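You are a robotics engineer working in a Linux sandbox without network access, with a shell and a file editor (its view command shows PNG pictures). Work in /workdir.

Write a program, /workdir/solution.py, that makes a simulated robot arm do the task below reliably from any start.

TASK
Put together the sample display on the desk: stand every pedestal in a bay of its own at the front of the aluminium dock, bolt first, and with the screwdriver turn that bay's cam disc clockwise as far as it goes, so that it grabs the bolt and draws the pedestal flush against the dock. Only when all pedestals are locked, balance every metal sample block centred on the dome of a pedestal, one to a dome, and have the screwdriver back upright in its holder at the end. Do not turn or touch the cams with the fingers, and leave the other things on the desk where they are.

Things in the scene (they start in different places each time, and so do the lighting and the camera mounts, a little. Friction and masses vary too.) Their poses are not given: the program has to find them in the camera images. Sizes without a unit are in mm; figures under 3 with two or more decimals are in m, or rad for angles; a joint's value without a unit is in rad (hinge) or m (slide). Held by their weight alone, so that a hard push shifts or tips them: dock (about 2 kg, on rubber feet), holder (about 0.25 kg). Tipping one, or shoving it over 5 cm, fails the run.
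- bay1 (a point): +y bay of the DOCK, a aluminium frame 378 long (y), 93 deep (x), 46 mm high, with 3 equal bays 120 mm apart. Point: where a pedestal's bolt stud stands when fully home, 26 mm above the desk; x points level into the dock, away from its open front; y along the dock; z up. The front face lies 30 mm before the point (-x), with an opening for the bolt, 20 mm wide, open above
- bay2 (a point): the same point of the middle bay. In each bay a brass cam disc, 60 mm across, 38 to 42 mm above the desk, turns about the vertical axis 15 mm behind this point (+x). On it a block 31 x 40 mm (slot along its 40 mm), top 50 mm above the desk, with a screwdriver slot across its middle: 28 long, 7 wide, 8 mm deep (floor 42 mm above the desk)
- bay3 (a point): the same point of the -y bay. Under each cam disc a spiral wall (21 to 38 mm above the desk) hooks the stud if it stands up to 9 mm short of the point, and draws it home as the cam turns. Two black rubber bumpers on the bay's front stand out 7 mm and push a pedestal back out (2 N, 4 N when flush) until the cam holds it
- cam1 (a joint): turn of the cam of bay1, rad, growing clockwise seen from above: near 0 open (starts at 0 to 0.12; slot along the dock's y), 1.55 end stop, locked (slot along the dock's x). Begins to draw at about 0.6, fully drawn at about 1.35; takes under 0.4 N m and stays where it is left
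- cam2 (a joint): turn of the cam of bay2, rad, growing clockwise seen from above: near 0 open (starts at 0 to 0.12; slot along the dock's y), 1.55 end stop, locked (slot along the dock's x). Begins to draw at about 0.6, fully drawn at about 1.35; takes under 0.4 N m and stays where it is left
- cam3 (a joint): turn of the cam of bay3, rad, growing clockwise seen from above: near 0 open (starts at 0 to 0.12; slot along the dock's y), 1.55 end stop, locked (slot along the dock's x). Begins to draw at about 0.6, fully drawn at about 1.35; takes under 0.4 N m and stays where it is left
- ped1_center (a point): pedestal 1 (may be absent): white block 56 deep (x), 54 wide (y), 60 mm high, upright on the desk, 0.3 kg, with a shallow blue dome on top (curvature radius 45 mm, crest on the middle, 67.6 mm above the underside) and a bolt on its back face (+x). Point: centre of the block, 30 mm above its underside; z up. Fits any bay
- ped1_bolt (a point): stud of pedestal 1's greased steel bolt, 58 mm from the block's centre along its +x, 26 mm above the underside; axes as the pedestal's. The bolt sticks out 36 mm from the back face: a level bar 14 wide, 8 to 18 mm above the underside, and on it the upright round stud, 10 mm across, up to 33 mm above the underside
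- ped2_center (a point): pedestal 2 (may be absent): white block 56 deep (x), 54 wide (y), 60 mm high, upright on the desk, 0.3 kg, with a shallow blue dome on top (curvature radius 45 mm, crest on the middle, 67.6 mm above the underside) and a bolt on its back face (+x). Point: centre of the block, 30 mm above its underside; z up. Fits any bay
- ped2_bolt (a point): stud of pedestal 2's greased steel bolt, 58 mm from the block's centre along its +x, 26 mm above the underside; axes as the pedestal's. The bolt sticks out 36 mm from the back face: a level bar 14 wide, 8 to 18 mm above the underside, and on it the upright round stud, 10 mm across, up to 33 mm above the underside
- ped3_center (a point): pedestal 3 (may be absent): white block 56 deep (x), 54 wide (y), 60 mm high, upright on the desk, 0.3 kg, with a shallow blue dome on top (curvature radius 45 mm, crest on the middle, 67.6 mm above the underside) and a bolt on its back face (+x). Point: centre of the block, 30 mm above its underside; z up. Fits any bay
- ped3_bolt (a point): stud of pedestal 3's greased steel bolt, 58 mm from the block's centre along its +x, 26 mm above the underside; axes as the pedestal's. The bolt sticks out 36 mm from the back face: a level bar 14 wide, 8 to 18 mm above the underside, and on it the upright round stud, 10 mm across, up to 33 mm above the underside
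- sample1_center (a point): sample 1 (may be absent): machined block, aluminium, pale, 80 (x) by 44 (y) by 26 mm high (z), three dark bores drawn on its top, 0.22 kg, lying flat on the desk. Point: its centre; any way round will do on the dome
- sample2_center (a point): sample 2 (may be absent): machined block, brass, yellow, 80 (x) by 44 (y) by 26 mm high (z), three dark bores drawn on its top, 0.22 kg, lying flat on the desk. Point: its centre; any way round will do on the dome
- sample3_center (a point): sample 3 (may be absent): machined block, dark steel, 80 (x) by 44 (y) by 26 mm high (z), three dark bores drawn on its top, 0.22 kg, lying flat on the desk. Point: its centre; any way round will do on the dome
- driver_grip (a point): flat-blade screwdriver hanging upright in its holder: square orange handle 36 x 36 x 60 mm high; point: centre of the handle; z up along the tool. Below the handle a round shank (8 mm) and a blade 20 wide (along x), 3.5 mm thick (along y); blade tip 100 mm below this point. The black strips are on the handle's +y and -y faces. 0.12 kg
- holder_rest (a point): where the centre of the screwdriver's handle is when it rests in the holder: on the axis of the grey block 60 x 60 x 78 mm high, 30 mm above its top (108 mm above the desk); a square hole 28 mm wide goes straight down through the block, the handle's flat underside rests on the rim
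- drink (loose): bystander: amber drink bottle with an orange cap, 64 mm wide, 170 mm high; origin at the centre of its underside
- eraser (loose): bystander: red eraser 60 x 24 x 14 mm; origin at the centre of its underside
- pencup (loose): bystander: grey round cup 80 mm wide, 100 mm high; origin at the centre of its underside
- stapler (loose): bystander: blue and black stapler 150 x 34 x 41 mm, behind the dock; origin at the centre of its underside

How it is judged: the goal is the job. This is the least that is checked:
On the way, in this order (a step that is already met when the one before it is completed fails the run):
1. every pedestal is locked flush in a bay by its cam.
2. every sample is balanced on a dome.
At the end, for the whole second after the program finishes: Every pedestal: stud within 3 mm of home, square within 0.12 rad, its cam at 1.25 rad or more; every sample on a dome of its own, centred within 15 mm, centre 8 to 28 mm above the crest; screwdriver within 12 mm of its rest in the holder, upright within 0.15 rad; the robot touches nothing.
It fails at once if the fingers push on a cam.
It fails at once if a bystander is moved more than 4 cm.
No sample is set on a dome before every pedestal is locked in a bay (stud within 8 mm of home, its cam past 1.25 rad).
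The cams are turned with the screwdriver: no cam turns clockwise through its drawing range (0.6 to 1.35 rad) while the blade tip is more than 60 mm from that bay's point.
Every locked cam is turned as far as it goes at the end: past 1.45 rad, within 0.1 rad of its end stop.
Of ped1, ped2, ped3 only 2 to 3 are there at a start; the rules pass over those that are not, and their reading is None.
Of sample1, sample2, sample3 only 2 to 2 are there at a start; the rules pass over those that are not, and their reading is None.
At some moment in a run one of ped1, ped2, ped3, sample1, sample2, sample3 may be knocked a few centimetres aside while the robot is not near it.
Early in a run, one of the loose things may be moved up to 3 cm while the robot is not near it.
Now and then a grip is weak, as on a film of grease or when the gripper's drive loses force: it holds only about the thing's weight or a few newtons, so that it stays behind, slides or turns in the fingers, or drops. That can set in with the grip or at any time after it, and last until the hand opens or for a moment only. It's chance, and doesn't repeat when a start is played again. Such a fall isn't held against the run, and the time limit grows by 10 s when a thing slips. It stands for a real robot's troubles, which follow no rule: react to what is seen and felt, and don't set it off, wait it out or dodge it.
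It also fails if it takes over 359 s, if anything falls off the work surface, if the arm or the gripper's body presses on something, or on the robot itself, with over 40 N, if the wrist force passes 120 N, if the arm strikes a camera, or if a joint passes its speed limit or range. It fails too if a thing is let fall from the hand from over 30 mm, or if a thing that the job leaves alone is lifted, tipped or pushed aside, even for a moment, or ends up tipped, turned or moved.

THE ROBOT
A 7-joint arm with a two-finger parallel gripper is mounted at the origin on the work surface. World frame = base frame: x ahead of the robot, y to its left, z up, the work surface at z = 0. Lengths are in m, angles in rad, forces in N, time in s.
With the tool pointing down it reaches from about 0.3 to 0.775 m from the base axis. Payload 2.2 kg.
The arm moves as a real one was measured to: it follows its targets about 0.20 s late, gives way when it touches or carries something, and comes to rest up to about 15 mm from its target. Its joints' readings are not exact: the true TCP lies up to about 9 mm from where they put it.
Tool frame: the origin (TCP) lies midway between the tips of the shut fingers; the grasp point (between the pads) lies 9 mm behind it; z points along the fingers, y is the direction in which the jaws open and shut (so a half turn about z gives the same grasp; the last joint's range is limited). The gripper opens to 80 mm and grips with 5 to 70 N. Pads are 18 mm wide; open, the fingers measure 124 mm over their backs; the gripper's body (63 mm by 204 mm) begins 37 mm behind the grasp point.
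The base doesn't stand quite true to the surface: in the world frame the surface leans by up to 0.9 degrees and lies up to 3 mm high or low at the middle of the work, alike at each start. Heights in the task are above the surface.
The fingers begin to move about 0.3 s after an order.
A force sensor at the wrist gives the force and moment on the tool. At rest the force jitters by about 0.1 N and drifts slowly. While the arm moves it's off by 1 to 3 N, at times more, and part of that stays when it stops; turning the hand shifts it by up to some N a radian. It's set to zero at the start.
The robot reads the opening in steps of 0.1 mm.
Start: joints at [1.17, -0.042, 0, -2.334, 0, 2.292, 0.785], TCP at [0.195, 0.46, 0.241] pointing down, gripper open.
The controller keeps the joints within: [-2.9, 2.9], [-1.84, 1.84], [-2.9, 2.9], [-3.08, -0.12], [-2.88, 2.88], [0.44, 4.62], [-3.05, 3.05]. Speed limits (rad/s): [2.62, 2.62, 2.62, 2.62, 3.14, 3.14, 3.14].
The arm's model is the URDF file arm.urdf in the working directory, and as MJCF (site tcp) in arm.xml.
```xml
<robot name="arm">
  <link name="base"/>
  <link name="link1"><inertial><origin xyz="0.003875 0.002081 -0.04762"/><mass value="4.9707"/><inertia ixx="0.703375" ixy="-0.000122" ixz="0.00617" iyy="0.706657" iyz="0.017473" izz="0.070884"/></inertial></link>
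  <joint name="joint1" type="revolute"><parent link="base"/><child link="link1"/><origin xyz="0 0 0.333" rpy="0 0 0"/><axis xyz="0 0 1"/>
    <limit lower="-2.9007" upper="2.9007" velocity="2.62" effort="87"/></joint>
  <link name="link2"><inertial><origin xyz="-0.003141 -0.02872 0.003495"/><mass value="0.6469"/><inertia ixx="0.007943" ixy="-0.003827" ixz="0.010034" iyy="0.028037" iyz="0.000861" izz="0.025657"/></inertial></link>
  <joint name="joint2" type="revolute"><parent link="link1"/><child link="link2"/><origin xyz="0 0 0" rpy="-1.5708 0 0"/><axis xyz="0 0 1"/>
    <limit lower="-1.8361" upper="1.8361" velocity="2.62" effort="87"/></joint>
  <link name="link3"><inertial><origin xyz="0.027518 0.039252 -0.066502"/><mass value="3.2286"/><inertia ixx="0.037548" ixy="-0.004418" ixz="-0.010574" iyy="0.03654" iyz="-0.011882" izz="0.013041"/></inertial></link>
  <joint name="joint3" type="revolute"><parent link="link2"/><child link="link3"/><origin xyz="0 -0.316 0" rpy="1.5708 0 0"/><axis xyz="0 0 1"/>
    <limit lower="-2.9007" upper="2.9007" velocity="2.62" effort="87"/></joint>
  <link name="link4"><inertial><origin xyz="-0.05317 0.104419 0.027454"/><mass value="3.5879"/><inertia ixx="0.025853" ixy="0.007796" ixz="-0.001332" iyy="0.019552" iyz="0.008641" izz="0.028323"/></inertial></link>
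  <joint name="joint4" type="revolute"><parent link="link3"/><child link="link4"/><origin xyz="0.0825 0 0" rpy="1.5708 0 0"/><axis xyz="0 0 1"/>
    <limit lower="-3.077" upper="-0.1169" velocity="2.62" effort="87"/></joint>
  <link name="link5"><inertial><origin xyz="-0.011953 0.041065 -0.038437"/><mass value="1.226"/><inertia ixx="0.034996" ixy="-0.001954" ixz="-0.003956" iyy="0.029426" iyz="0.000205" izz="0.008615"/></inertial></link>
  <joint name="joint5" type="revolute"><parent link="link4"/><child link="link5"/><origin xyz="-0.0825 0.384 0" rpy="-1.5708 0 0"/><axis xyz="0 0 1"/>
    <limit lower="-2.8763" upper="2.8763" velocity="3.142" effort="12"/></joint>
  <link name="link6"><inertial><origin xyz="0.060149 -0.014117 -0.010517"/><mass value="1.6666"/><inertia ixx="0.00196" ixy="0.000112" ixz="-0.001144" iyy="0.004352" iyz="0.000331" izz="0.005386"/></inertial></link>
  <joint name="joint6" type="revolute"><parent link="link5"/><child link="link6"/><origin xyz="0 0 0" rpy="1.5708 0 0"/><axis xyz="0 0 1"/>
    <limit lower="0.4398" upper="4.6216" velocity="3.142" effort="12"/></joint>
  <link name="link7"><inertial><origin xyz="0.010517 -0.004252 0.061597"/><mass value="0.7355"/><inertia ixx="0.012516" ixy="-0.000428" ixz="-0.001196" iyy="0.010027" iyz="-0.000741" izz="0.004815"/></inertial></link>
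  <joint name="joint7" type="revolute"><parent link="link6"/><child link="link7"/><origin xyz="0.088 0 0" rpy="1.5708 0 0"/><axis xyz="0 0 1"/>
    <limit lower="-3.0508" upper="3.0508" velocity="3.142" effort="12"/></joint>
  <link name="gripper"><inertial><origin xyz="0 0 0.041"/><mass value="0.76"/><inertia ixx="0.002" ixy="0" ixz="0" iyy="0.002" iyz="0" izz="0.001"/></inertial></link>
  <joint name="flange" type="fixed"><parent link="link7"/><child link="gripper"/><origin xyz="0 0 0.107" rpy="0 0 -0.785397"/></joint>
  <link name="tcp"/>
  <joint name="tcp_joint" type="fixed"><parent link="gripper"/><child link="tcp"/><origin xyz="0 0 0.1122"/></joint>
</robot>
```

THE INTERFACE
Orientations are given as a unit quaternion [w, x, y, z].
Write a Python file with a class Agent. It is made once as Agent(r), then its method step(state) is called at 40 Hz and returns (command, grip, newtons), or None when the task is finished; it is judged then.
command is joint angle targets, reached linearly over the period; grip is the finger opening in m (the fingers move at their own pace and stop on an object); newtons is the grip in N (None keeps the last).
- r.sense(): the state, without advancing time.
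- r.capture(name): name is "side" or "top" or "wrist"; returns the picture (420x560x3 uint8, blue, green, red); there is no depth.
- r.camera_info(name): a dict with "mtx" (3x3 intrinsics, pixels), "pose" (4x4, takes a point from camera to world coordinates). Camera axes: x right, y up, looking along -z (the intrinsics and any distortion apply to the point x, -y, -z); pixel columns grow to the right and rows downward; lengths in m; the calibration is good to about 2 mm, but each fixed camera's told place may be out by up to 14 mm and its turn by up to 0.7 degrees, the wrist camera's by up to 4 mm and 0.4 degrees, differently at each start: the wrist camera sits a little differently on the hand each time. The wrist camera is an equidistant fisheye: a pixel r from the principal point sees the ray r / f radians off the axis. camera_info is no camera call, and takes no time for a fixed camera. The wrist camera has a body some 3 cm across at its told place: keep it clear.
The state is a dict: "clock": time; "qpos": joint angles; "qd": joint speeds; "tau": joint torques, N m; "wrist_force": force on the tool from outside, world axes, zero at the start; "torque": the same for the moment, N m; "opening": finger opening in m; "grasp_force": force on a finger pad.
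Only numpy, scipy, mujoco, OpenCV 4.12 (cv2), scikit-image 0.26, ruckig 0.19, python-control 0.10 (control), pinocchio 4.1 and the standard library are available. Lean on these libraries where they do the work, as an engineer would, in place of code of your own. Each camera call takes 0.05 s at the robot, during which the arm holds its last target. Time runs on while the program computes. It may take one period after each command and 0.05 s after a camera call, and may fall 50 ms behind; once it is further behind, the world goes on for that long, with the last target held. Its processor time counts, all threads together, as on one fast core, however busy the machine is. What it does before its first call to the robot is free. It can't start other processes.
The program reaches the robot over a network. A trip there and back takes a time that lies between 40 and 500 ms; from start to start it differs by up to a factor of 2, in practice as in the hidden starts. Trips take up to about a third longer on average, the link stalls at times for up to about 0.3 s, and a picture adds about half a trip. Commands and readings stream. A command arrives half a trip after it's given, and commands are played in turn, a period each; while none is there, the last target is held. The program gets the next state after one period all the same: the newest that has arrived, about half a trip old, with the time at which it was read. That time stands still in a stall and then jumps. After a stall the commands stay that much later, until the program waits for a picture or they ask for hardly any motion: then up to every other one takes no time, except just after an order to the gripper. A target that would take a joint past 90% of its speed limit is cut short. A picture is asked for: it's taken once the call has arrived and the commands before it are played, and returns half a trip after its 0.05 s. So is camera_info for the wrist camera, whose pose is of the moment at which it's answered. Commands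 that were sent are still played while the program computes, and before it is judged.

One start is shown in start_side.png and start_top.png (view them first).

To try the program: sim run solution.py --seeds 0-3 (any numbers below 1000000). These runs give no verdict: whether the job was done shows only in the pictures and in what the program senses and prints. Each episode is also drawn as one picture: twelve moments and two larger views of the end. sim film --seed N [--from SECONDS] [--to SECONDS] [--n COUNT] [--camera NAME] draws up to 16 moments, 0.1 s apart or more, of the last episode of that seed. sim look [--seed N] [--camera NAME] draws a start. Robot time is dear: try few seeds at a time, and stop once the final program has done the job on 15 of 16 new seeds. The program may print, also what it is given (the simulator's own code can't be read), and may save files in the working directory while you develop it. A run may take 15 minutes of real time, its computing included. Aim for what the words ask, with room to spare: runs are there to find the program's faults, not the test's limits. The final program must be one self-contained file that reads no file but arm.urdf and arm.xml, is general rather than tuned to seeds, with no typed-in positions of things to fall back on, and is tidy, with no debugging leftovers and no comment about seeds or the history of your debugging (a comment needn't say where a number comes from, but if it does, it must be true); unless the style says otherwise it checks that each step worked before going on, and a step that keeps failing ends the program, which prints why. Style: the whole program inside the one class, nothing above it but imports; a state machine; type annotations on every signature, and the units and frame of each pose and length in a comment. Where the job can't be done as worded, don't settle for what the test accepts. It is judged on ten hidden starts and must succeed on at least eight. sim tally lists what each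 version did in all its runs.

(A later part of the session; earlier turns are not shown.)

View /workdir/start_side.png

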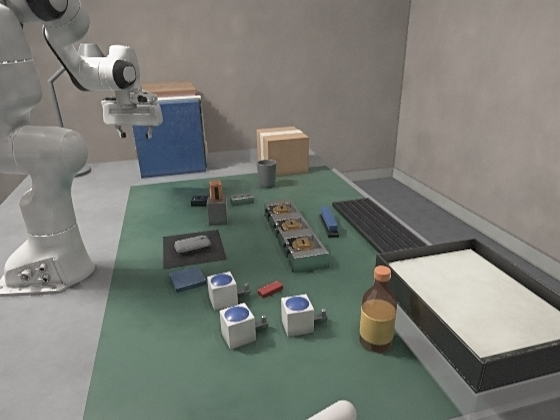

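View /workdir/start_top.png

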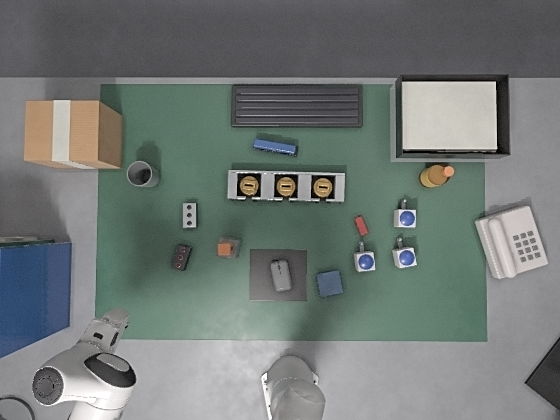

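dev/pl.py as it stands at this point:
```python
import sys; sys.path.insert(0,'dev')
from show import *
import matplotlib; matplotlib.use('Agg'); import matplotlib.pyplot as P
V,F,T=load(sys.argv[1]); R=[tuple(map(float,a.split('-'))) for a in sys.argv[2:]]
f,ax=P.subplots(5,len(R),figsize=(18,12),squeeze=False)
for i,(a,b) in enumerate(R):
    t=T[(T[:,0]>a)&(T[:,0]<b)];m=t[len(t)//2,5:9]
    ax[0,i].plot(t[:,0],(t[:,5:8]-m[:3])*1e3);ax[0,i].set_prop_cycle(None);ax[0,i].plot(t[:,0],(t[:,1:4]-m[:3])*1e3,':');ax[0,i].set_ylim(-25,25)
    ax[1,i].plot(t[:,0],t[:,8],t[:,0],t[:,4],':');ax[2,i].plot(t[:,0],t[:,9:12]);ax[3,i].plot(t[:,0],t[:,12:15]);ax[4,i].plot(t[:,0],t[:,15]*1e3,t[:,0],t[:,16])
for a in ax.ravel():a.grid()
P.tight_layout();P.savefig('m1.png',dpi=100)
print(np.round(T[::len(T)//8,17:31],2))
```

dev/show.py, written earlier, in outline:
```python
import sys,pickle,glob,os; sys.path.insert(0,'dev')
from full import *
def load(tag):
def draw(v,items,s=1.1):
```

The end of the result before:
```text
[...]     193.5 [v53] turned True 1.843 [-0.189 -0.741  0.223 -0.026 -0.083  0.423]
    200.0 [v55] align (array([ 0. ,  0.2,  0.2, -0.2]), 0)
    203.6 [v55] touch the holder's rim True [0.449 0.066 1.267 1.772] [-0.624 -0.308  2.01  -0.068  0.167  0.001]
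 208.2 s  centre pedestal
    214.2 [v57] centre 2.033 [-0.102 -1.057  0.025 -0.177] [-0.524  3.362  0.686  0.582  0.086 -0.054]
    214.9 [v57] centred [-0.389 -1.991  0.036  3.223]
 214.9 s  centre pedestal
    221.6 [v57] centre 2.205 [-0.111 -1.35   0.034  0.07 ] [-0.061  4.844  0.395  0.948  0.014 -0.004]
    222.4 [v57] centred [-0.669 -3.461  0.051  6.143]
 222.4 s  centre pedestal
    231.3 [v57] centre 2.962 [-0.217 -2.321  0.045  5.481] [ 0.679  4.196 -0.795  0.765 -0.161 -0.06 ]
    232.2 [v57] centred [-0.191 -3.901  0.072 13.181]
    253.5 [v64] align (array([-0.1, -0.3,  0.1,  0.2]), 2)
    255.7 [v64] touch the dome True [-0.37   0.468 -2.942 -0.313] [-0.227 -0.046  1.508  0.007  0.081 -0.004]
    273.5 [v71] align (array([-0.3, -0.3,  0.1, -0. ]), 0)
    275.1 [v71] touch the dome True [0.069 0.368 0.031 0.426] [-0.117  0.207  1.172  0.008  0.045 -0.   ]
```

```bash
cd /workdir; for t in 423 429 444; do echo; grep -E "inspect|ped \[|sample \[|confirm|driver rests" data/075412_$t.log | grep -v -E "locate|grasp" | tail -22; done; sed -n '/35.* s  fetch/,/survey/p' data/075412_444.log | head -40; grep -B3 -A6 slipped data/075412_429.log; sim film --seed 7 --from 44 --to 50 --n 12 --camera side; python dev/pl.py 075412_444 44-50 125-133 222-233
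```

View /workdir/m1.png

```text

     85.1 [v27] ped [-6.79  -1.18   0.024] 0.006 1.0
    150.9 [v41] driver rests [ 2.8 -0.2  1.1  0.   0.  -0.7] 1.0
 150.9 s  inspect
    152.8 [v42] ped [ 0.234  4.469 -0.107] 0.023 0.93
    152.8 [v42] ped [ 0.311  2.796 -0.003] -0.007 0.98
    152.8 [v42] ped [ 0.235  3.284 -0.03 ] 0.002 1.0
 176.8 s  inspect
    179.4 [v43] ped [ 0.199 -1.557 -0.117] 0.019 0.91
    179.4 [v43] ped [ 0.125 -2.745 -0.03 ] -0.001 0.99
    179.4 [v43] ped [ 0.142 -2.442 -0.021] 0.0 1.0
 199.0 s  inspect
    201.2 [v51] ped [-0.001 -1.357 -0.136] 0.022 0.91
    201.2 [v51] ped [-0.132 -2.956 -0.08 ] -0.004 0.97
    201.2 [v51] sample [ 1.5  1.5  0.6 -0.9  1.6  0.1] 0.888
 220.3 s  inspect
    222.4 [v58] ped [ 0.239 -1.834 -0.111] 0.016 0.94
    222.4 [v58] sample [ 0.8  1.9 -2.5  1.2 -0.1 -0.6] 0.91
    222.4 [v58] sample [ 1.2  1.2  0.2 -1.1  0.8  0.2] 0.933
 222.4 s  confirm
    226.0 [v59] ped [ 0.095 -1.337 -0.133] 0.024 0.92
    226.0 [v59] sample [ 0.9  2.  -2.3  1.2 -0.1 -0.5] 0.94
    226.0 [v59] sample [ 1.4  1.6  0.5 -0.8  1.1  0. ] 0.94

     85.4 [v28] ped [-7.136 -0.353  0.044] 0.011 0.98
    150.5 [v42] driver rests [-0.5 -0.4 -0.4 -0.  -0.  -0.3] 0.75
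 150.5 s  inspect
    152.4 [v43] ped [-0.087  2.22  -0.067] -0.006 0.98
    152.4 [v43] ped [ 0.026  2.996 -0.06 ] 0.005 0.97
    152.4 [v43] ped [0.152 3.16  0.002] 0.004 0.98
 175.9 s  inspect
    178.5 [v44] ped [-0.419 -2.427 -0.069] -0.001 1.0
    178.5 [v44] ped [-0.191 -2.882 -0.078] 0.002 0.96
    178.5 [v44] ped [-0.233 -2.473 -0.083] 0.005 0.99
 197.2 s  inspect
    199.4 [v51] ped [-0.391 -2.531 -0.085] -0.003 0.96
    199.4 [v51] ped [ 0.069 -3.05  -0.05 ] -0.0 0.99
    199.4 [v51] sample [ 1.1  0.2 -0.3  0.6 -0.   0.6] 0.948
 224.4 s  inspect
    226.3 [v60] ped [-0.316 -2.371 -0.084] 0.001 0.97
    226.3 [v60] sample [ 0.8  1.2 -2.2  5.1  2.3  0. ] 0.843
    226.3 [v60] sample [ 1.3  0.5 -0.2  1.  -0.2  0.8] 0.955
 226.3 s  confirm
    229.7 [v61] ped [-0.302 -2.45  -0.079] 0.0 0.96
    229.7 [v61] sample [ 0.2  1.4 -2.9  5.9  2.7 -0.3] 0.836
    229.7 [v61] sample [ 1.   0.1 -0.4  0.5  0.1  0.6] 0.948

    139.7 [v42] ped [-6.585 -0.726  0.03 ] -0.003 0.93
    205.9 [v56] driver rests [ 1.3 -0.8  0.2 -0.   0.  -0.1] 0.974
 205.9 s  inspect
    208.2 [v57] ped [ 0.25   2.033 -0.008] -0.0 0.94
    208.2 [v57] ped [ 0.226  2.205 -0.018] -0.005 0.9
    208.2 [v57] ped [ 0.278  2.962 -0.001] -0.004 0.87
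 232.2 s  inspect
    234.8 [v58] ped [-0.045 -1.744 -0.025] -0.004 0.9
    234.8 [v58] ped [ 0.218 -3.242 -0.032] -0.003 0.93
    234.8 [v58] ped [ 0.279 -2.383 -0.002] 0.0 0.91
 256.8 s  inspect
    259.1 [v65] ped [-0.074 -1.727 -0.022] -0.004 0.93
    259.1 [v65] ped [ 0.232 -3.365 -0.032] -0.004 0.93
    259.1 [v65] sample [ 2.2  0.4 -1.   2.   0.5  1.5] 0.97
 276.4 s  inspect
    278.3 [v72] ped [-0.058 -1.773 -0.017] -0.006 0.91
    278.3 [v72] sample [ 0.6  1.5 -0.1  0.6  1.6 -1. ] 0.739
    278.3 [v72] sample [ 2.   0.3 -1.   1.8  0.7  1.2] 0.955
 278.3 s  confirm
    281.9 [v73] ped [ 0.014 -1.812  0.001] -0.005 0.95
    281.9 [v73] sample [ 0.9  1.6 -0.2  0.4 -0.5  0. ] 0.91
    281.9 [v73] sample [ 1.8  0.1 -1.3  1.8  0.8  0.9] 0.985
    205.6 [v54] grasp sample [402.7 344.7   9.   -0.   -0.2 -15.6] 0.746 [0. 7. 8. 0. 0. 0.]
    208.9 [v55] closed 0.044 [-0.6 -0.  -8.6  0.   0.   0. ] [-1.1 -0.  -7.5 -0.  -0.1 -0.1] 0.852
    210.1 [v56] grip [-0.577  0.199 -3.405 -1.163] 0.894
 210.1 s  the sample has slipped in the fingers
 210.1 s  gripping the sample anew
    213.1 [v57] closed 0.044 [-1.1 -0.  -7.5 -0.  -0.1 -0.1] [-1.2  0.2 -7.5 -0.  -0.2  0.1] 0.955
    214.2 [v58] grip [-0.145  0.004 -0.149  0.131] 0.92
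 214.2 s  balance sample
    219.4 [v59] grip [-0.537  0.222 -0.871 -0.73 ] 0.966
    219.4 [v59] dock [606.7 -19.5   9.3  -0.3  -0.4  -3.1] 0.95
picture: /workdir/pics/part_1_7.png
[[ 0.    0.    0.    0.    0.    0.    0.    0.7   1.13  0.65  0.8   0.6
   0.61  0.37]
 [-0.59 -0.87  0.    0.41  0.    0.11 -0.03  0.68  1.04  0.65  0.8   0.6
   0.61  0.35]
 [-0.07 -0.93  0.    0.35  0.    0.18 -0.05  0.64  1.05  0.65  0.8   0.6
   0.61  0.34]
 [ 0.12 -0.97  0.    0.27  0.    0.23  0.05  0.66  1.06  0.65  0.82  0.6
   0.61  0.34]
 [-0.01 -1.13  0.    0.43  0.    0.24 -0.06  0.66  1.07  0.65  0.8   0.6
   0.6   0.34]
 [-0.16 -1.12  0.    0.46  0.    0.08  0.04  0.67  1.09  0.65  0.79  0.6
   0.61  0.34]
 [ 0.13 -1.12  0.    0.49  0.    0.25  0.    0.65  1.07  0.65  0.79  0.6
   0.61  0.35]
 [ 0.41 -0.91  0.    0.61  0.    0.24 -0.    0.7   1.07  0.65  0.8   0.6
   0.61  0.35]
 [-0.15 -1.25  0.    0.52  0.    0.32  0.04  0.7   1.08  0.65  0.81  0.6
   0.61  0.35]]
```

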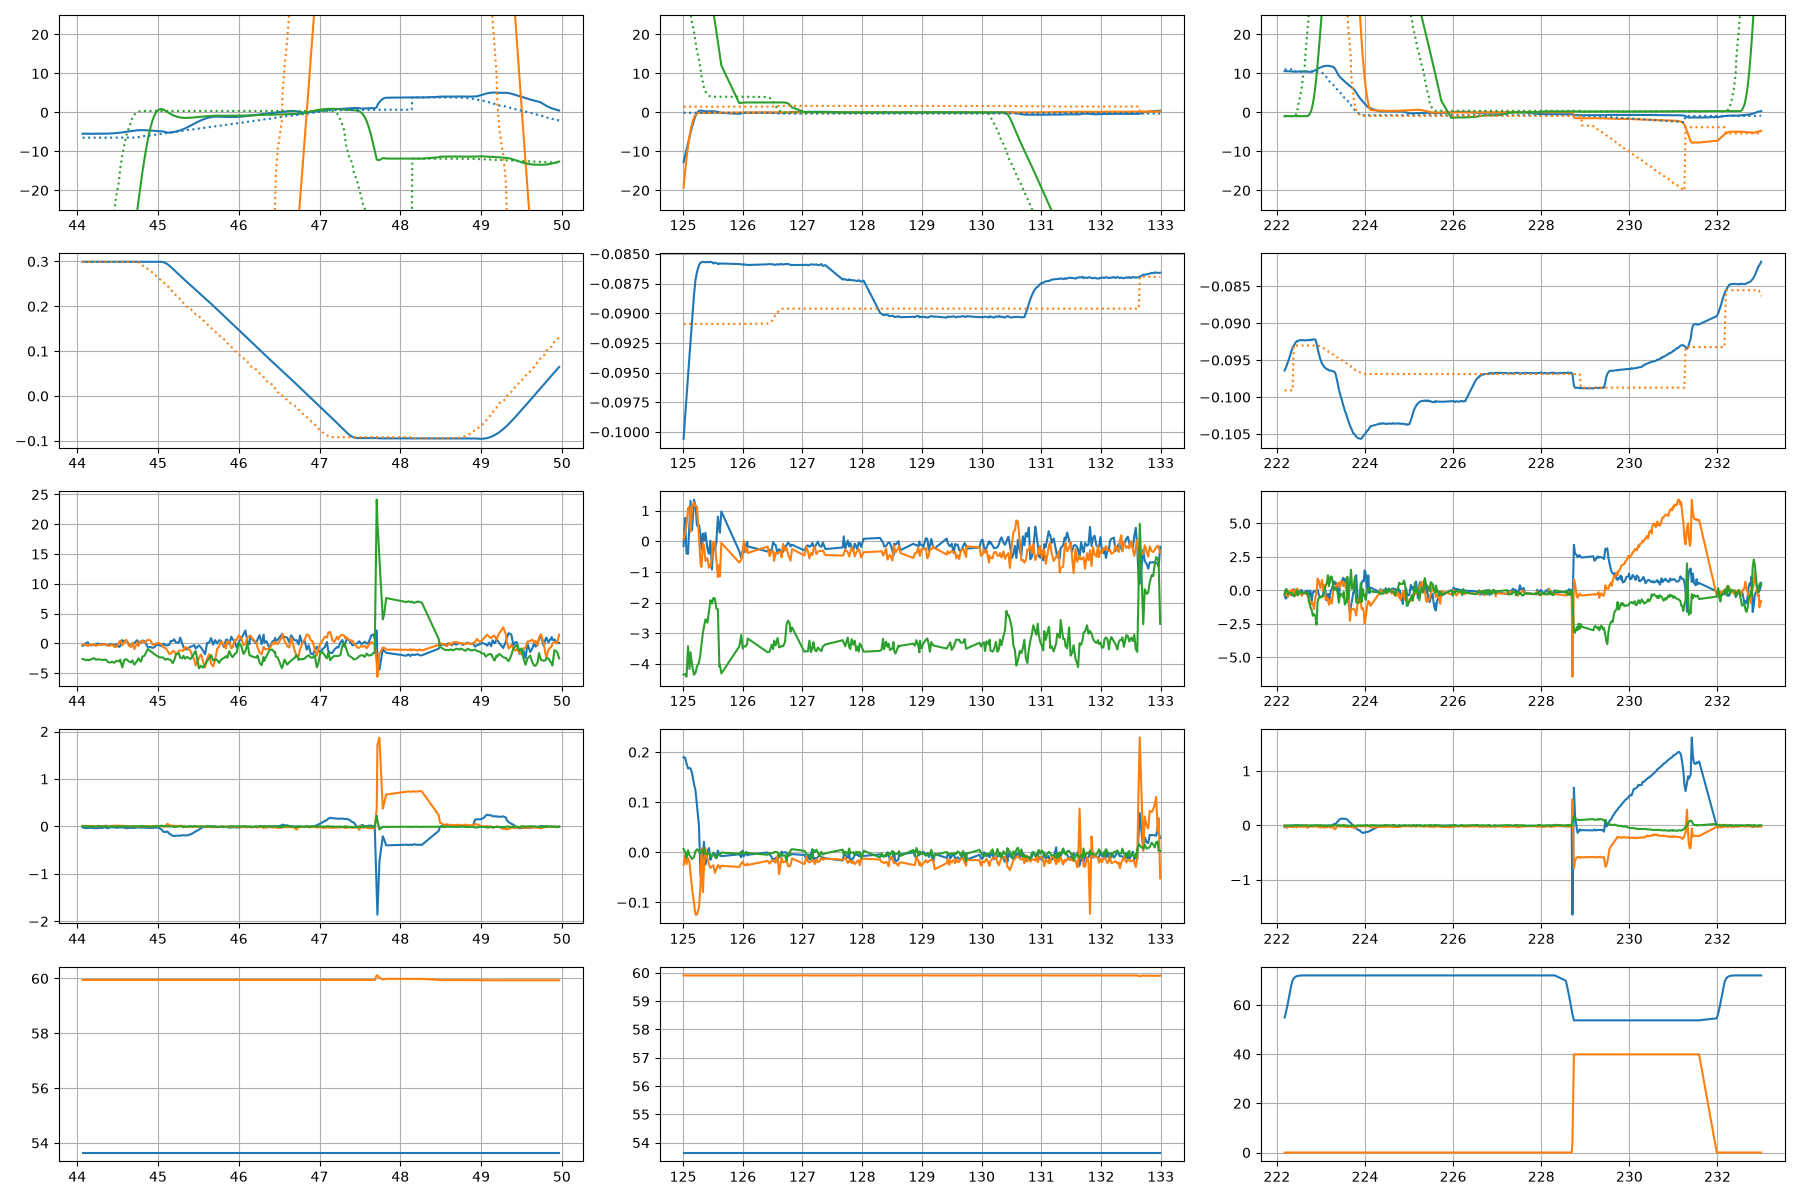

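View /workdir/pics/part_1_7.png

```bash
cd /workdir; grep -E "things|s  " data/075412_444.log | head -16; python dev/pl.py 075412_429 157-161 165-169 173-177 >/dev/null; python - <<'E'
import sys; sys.path.insert(0,'dev')
from show import *
import matplotlib; matplotlib.use('Agg'); import matplotlib.pyplot as P
f,ax=P.subplots(3,1,figsize=(16,9))
for a,t in zip(ax,(423,429,444)):
    V,F,T=load(f'075412_{t}');a.plot(T[:,0],T[:,[33,35]]);a.grid()
P.tight_layout();P.savefig('m2.png',dpi=90)
E
```

View /workdir/m1.png

View /workdir/m2.png

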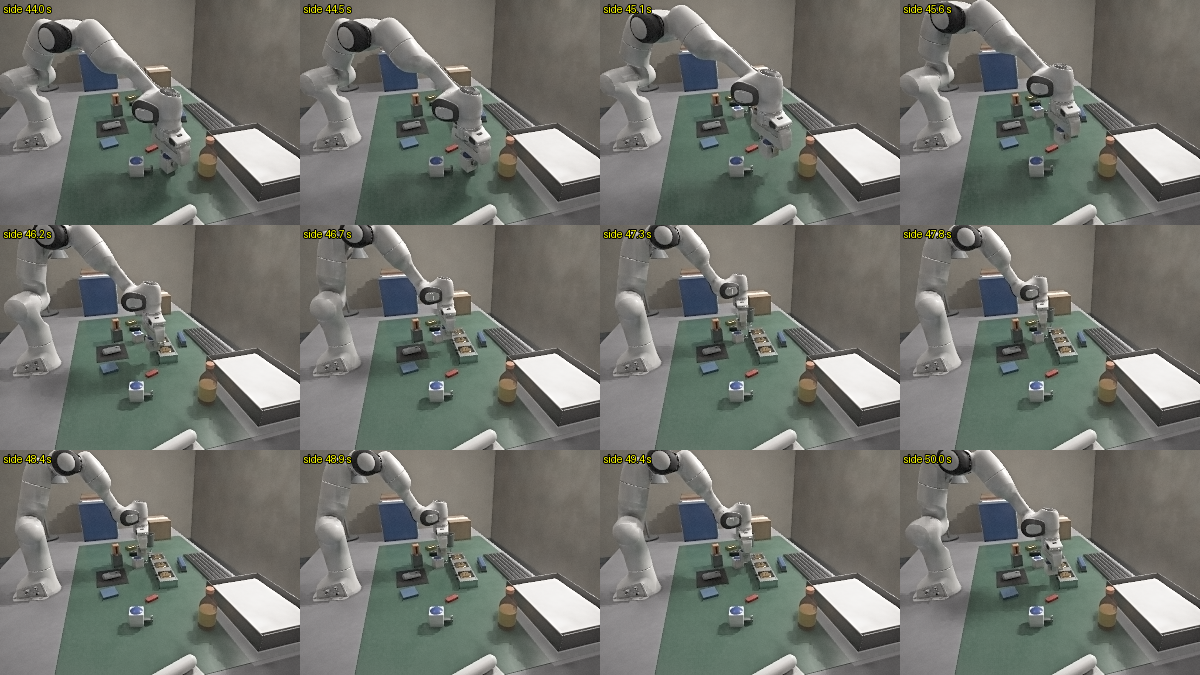

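```text
   0.1 s  calibrate
      8.5 [v3] things {'pedestal': [array([ 378. , -222. ,    7.2,    0. ,    0. ,    0. ]), array([ 538. , -394. ,    7.2,    0. ,    0. ,   14.3]), array([ 412. , -378. ,    7.2,    0. ,    0. ,  -14.3])], 'sample': [array([514. , 438. ,   7.2,   0. ,   0. ,  20.1]), array([524. , 318. ,   7.2,   0. ,   0. ,  -8.6])]} {'cap': array([ 668. , -466. ,    7.2,    0. ,    0. ,    0. ]), 'cup': array([660. , 462. ,   7.2,   0. ,   0. ,   0. ])}
   8.5 s  fetch pedestal
  20.2 s  seat pedestal
  32.0 s  inspect
  34.5 s  fetch pedestal
  44.0 s  seat pedestal
  47.7 s  seat pedestal failed: the hand ran into something
  48.6 s  recover
  56.0 s  survey
     60.2 [v17] things {'pedestal': [array([508. , 126. ,   7.5,   0. ,   0. ,  14.3]), array([ 540. , -396. ,    7.5,    0. ,    0. ,   14.3]), array([ 412. , -378. ,    7.5,    0. ,    0. ,  -14.3])], 'sample': [array([514. , 438. ,   7.5,   0. ,   0. ,  20.1]), array([528. , 318. ,   7.5,   0. ,   0. , -14.3])]} {'cap': array([ 668. , -464. ,    7.2,    0. ,    0. ,    0. ]), 'cup': array([660. , 462. ,   7.2,   0. ,   0. ,   0. ])}
  60.2 s  inspect
  65.2 s  fetch pedestal
  74.2 s  seat pedestal
  85.2 s  inspect
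  87.9 s  fetch pedestal
```

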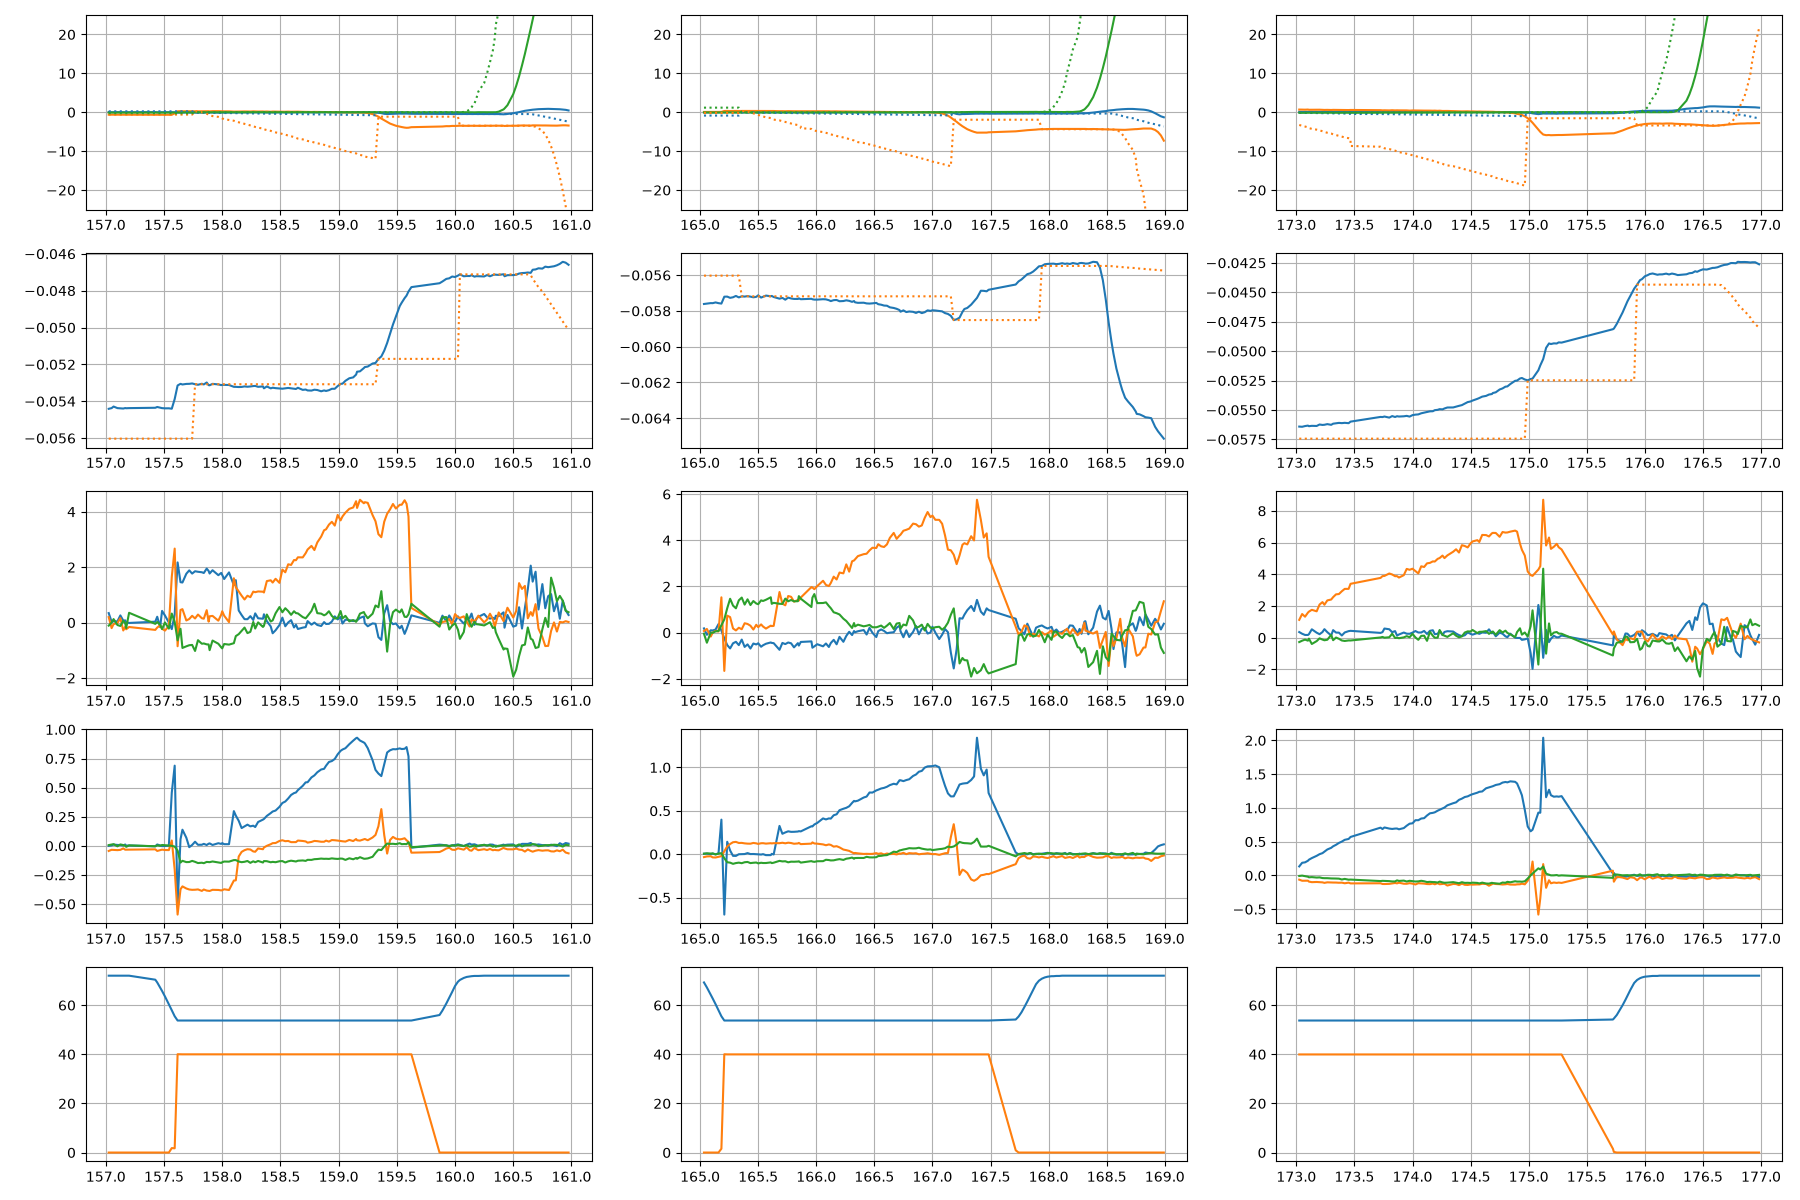

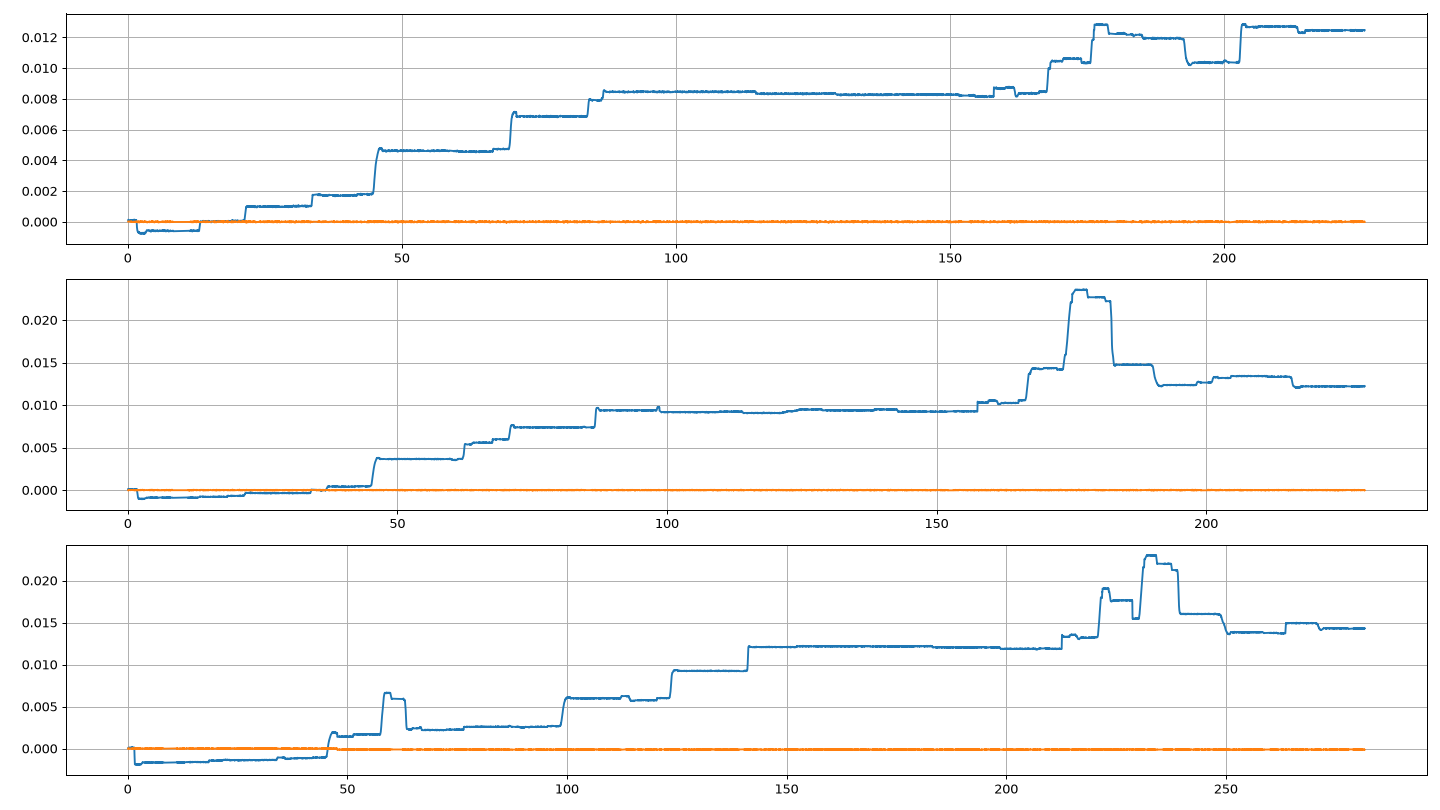

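```bash
cd /workdir; python - <<'E'
import sys; sys.path.insert(0,'dev')
from show import *
np.set_printoptions(precision=4,suppress=True,linewidth=200)
for tag,a,b in (('075412_444',124,131),('075412_423',70,76.5)):
    V,F,T=load(tag)
    for r in T[(T[:,0]>a)&(T[:,0]<b)][::10]: print(round(r[0],2),((r[1:4]-r[5:8])*1e3).round(1),r[17:24][[0,1,3,5,6]].round(2),r[24:31][[0,1,3,5,6]].round(2),r[31:])
import matplotlib; matplotlib.use('Agg'); import matplotlib.pyplot as P
f,ax=P.subplots(2,2,figsize=(16,9))
for t in (423,429,444):
    V,F,T=load(f'075412_{t}');k=np.where(np.abs(np.diff(T[:,17]))>1e-6)[0]+1
    ax[0,0].plot(T[k,31],T[k,17],'.');ax[0,1].plot(T[k,0],T[k,17],'.-');k=np.where(np.abs(np.diff(T[:,18]))>1e-6)[0]+1;ax[1,0].plot(T[k,32],T[k,18],'.');ax[1,1].plot(T[k,0],T[k,24],'.-')
P.tight_layout();P.savefig('m2.png',dpi=90)
E
```

View /workdir/m2.png

```text
124.01 [18.5 79.3  1.9] [-0.64 -0.83  0.33  0.12 -0.18] [0.66 1.07 0.81 0.61 0.34] [-0.4791  0.2266  0.009  -2.3726 -0.0001  2.5959  0.4862]
124.23 [20.6 87.   1.6] [-0.64 -0.83  0.33  0.12 -0.18] [0.66 1.07 0.81 0.61 0.34] [-0.3593  0.2032  0.0092 -2.408  -0.0001  2.6081  0.5894]
124.5 [24.4 99.   1.4] [-0.64 -0.83  0.33  0.12 -0.18] [0.66 1.07 0.81 0.61 0.34] [-0.2469  0.1953  0.0093 -2.4196 -0.0001  2.6116  0.6866]
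124.76 [25.  77.9  0.8] [-0.64 -0.83  0.33  0.12 -0.18] [0.66 1.07 0.81 0.61 0.34] [-0.1158  0.2044  0.0093 -2.4038 -0.0001  2.6066  0.8001]
125.01 [12.7 20.8 -0.7] [-0.64 -0.83  0.33  0.12 -0.18] [0.66 1.07 0.81 0.61 0.34] [ 0.0096  0.2365  0.0093 -2.3531 -0.0001  2.5884  0.9048]
125.27 [ -0.5   1.6 -20.5] [-0.64 -0.83  0.33  0.12 -0.18] [0.66 1.07 0.81 0.61 0.34] [ 0.0455  0.2679  0.0093 -2.3038 -0.0002  2.5701  0.926 ]
125.51 [ -0.4   1.6 -21.7] [-0.64 -0.83  0.33  0.12 -0.18] [0.66 1.07 0.81 0.61 0.34] [ 0.0455  0.2869  0.0093 -2.3034 -0.0001  2.5877  0.9257]
126.02 [0.  1.5 1.5] [-0.64 -0.83  0.33  0.12 -0.18] [0.66 1.07 0.81 0.61 0.34] [ 0.0456  0.3404  0.0092 -2.302  -0.0001  2.6398  0.9257]
126.58 [-0.2  1.6 -1.5] [-0.46 -1.28  0.48  0.21 -0.03] [0.66 1.07 0.81 0.61 0.34] [ 0.0456  0.3404  0.0093 -2.3019 -0.0001  2.6398  0.9257]
126.82 [-0.4  1.7 -1.3] [-0.46 -1.28  0.48  0.21 -0.03] [0.66 1.07 0.81 0.61 0.34] [ 0.0455  0.3435  0.0092 -2.3018 -0.0001  2.6438  0.9257]
127.26 [-0.4  1.7 -0.1] [-0.46 -1.27  0.48  0.24 -0.03] [0.66 1.07 0.81 0.61 0.34] [ 0.0455  0.3464  0.0092 -2.3018 -0.0001  2.6473  0.9257]
127.78 [-0.3  1.7 -0. ] [-0.46 -1.27  0.48  0.24  0.04] [0.66 1.07 0.81 0.61 0.35] [ 0.0456  0.3464  0.0092 -2.3021 -0.0001  2.6474  0.9269]
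128.02 [-0.3  1.7  0. ] [-0.46 -1.27  0.48  0.24  0.04] [0.66 1.07 0.81 0.61 0.35] [ 0.0456  0.3464  0.0092 -2.3021 -0.0001  2.6474  0.927 ]
128.52 [-0.3  1.7  0. ] [-0.46 -1.27  0.48  0.24  0.05] [0.66 1.07 0.81 0.61 0.35] [ 0.0456  0.3464  0.0092 -2.3021 -0.0001  2.6474  0.93  ]
128.96 [-0.3  1.7 -0. ] [-0.46 -1.27  0.48  0.24 -0.15] [0.66 1.07 0.81 0.61 0.34] [ 0.0456  0.3464  0.0092 -2.3021 -0.0001  2.6474  0.9301]
129.22 [-0.3  1.7 -0. ] [-0.46 -1.27  0.48  0.24 -0.15] [0.66 1.07 0.81 0.61 0.34] [ 0.0456  0.3464  0.0092 -2.3021 -0.0001  2.6474  0.9301]
129.62 [-0.3  1.7 -0. ] [-0.46 -1.27  0.48  0.24 -0.15] [0.66 1.07 0.81 0.61 0.34] [ 0.0456  0.3464  0.0093 -2.3021 -0.0001  2.6474  0.9301]
130.06 [-0.3  1.7 -0. ] [-0.46 -1.27  0.48  0.24 -0.15] [0.66 1.07 0.81 0.61 0.34] [ 0.0456  0.3464  0.0092 -2.3021 -0.0001  2.6474  0.9301]
130.31 [-0.3  1.6 -6.4] [-0.46 -1.27  0.48  0.24 -0.15] [0.66 1.07 0.81 0.61 0.34] [ 0.0456  0.3464  0.0093 -2.3021 -0.0001  2.6474  0.9301]
130.56 [ -0.2   1.6 -10.8] [-0.46 -1.27  0.48  0.24 -0.15] [0.66 1.07 0.81 0.61 0.34] [ 0.0456  0.3565  0.0093 -2.3021 -0.0001  2.6585  0.9301]
130.82 [  0.4   1.6 -10.8] [-0.46 -1.27  0.48  0.24 -0.15] [0.66 1.07 0.81 0.61 0.34] [ 0.0456  0.377   0.0092 -2.301  -0.0001  2.6778  0.9285]
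70.01 [39.5 91.3  2. ] [-0.57 -0.93  0.38  0.15 -0.1 ] [0.69 1.12 0.78 0.61 0.36] [-0.5457  0.2543  0.0066 -2.35   -0.      2.6011  0.5693]
70.26 [39.9 85.9  1.8] [-0.57 -0.93  0.38  0.15 -0.1 ] [0.69 1.12 0.78 0.61 0.36] [-0.416   0.2456  0.007  -2.3633  0.      2.6059  0.6229]
70.5 [30.9 45.8  1.4] [-0.57 -0.93  0.38  0.15 -0.1 ] [0.69 1.12 0.78 0.61 0.36] [-0.2901  0.2528  0.0071 -2.3506 -0.      2.6016  0.6749]
70.74 [  5.4   5.2 -10.4] [-0.57 -0.93  0.38  0.15 -0.1 ] [0.69 1.12 0.78 0.61 0.36] [-0.2024  0.2854  0.0071 -2.2971  0.      2.5815  0.692 ]
71.01 [ -0.1   0.4 -24.5] [-0.57 -0.93  0.38  0.15 -0.1 ] [0.69 1.12 0.78 0.61 0.36] [-0.1915  0.3     0.0069 -2.2799  0.      2.5774  0.6829]
71.52 [0.5 0.2 2.1] [-0.57 -0.93  0.38  0.15 -0.1 ] [0.69 1.12 0.78 0.61 0.36] [-0.1915  0.3611  0.0069 -2.2786  0.      2.6373  0.683 ]
72.06 [0.3 0.2 1.5] [-0.65 -1.47  0.61  0.19 -0.02] [0.69 1.12 0.78 0.61 0.35] [-0.1915  0.361   0.0069 -2.2779 -0.      2.6373  0.683 ]
72.32 [ 2.1 -0.6 -2.3] [-0.65 -1.47  0.61  0.19 -0.02] [0.69 1.12 0.78 0.61 0.35] [-0.1915  0.361   0.0068 -2.2779  0.      2.6373  0.683 ]
72.78 [ 0.3  1.4 -0.2] [-0.41 -1.44  0.59  0.21 -0.03] [0.56 1.12 0.78 0.61 0.35] [-0.1946  0.3703  0.0069 -2.2704 -0.      2.64    0.6822]
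73.03 [ 0.3  1.4 -0.1] [-0.41 -1.44  0.59  0.21 -0.03] [0.56 1.12 0.78 0.61 0.35] [-0.1946  0.3703  0.0069 -2.2704 -0.      2.64    0.6822]
73.46 [ 0.3  1.3 -0.2] [-0.41 -1.44  0.59  0.21 -0.03] [0.56 1.12 0.78 0.61 0.35] [-0.1944  0.3703  0.0068 -2.2704  0.      2.64    0.6822]
73.88 [ 0.3  1.3 -0.2] [-0.41 -1.44  0.59  0.21 -0.03] [0.56 1.12 0.78 0.61 0.35] [-0.1945  0.3703  0.0069 -2.2704 -0.      2.6401  0.6823]
74.12 [ 0.3  1.3 -0.2] [-0.41 -1.44  0.59  0.21 -0.03] [0.56 1.12 0.78 0.61 0.35] [-0.1944  0.3703  0.0068 -2.2704 -0.      2.6401  0.6822]
74.58 [ 0.3  1.3 -0.2] [-0.41 -1.44  0.59  0.21 -0.03] [0.56 1.12 0.78 0.61 0.35] [-0.1944  0.3703  0.0069 -2.2704  0.      2.6401  0.6822]
75.03 [ 0.3  1.3 -0.2] [-0.41 -1.44  0.59  0.21 -0.03] [0.56 1.12 0.78 0.61 0.35] [-0.1945  0.3703  0.0068 -2.2704 -0.      2.6401  0.6822]
75.28 [ 0.3  1.3 -0.2] [-0.41 -1.44  0.59  0.21 -0.03] [0.56 1.12 0.78 0.61 0.35] [-0.1944  0.3703  0.0069 -2.2704 -0.      2.64    0.6822]
75.7 [ 0.3  1.3 -1.4] [-0.41 -1.44  0.59  0.21 -0.03] [0.56 1.12 0.78 0.61 0.35] [-0.1945  0.3703  0.0068 -2.2703 -0.      2.64    0.6822]
75.97 [ 0.4  1.2 -9.7] [-0.41 -1.44  0.59  0.21 -0.03] [0.56 1.12 0.78 0.61 0.35] [-0.1945  0.3709  0.0068 -2.2704 -0.      2.6406  0.6822]
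76.22 [  0.8   1.  -10.4] [-0.41 -1.44  0.59  0.21 -0.03] [0.56 1.12 0.78 0.61 0.35] [-0.1945  0.3897  0.0068 -2.2692 -0.      2.6583  0.6822]
76.47 [  0.8   1.  -11.1] [-0.41 -1.44  0.59  0.21 -0.03] [0.56 1.12 0.78 0.61 0.35] [-0.1944  0.4093  0.0068 -2.2662 -0.      2.6751  0.6821]
```

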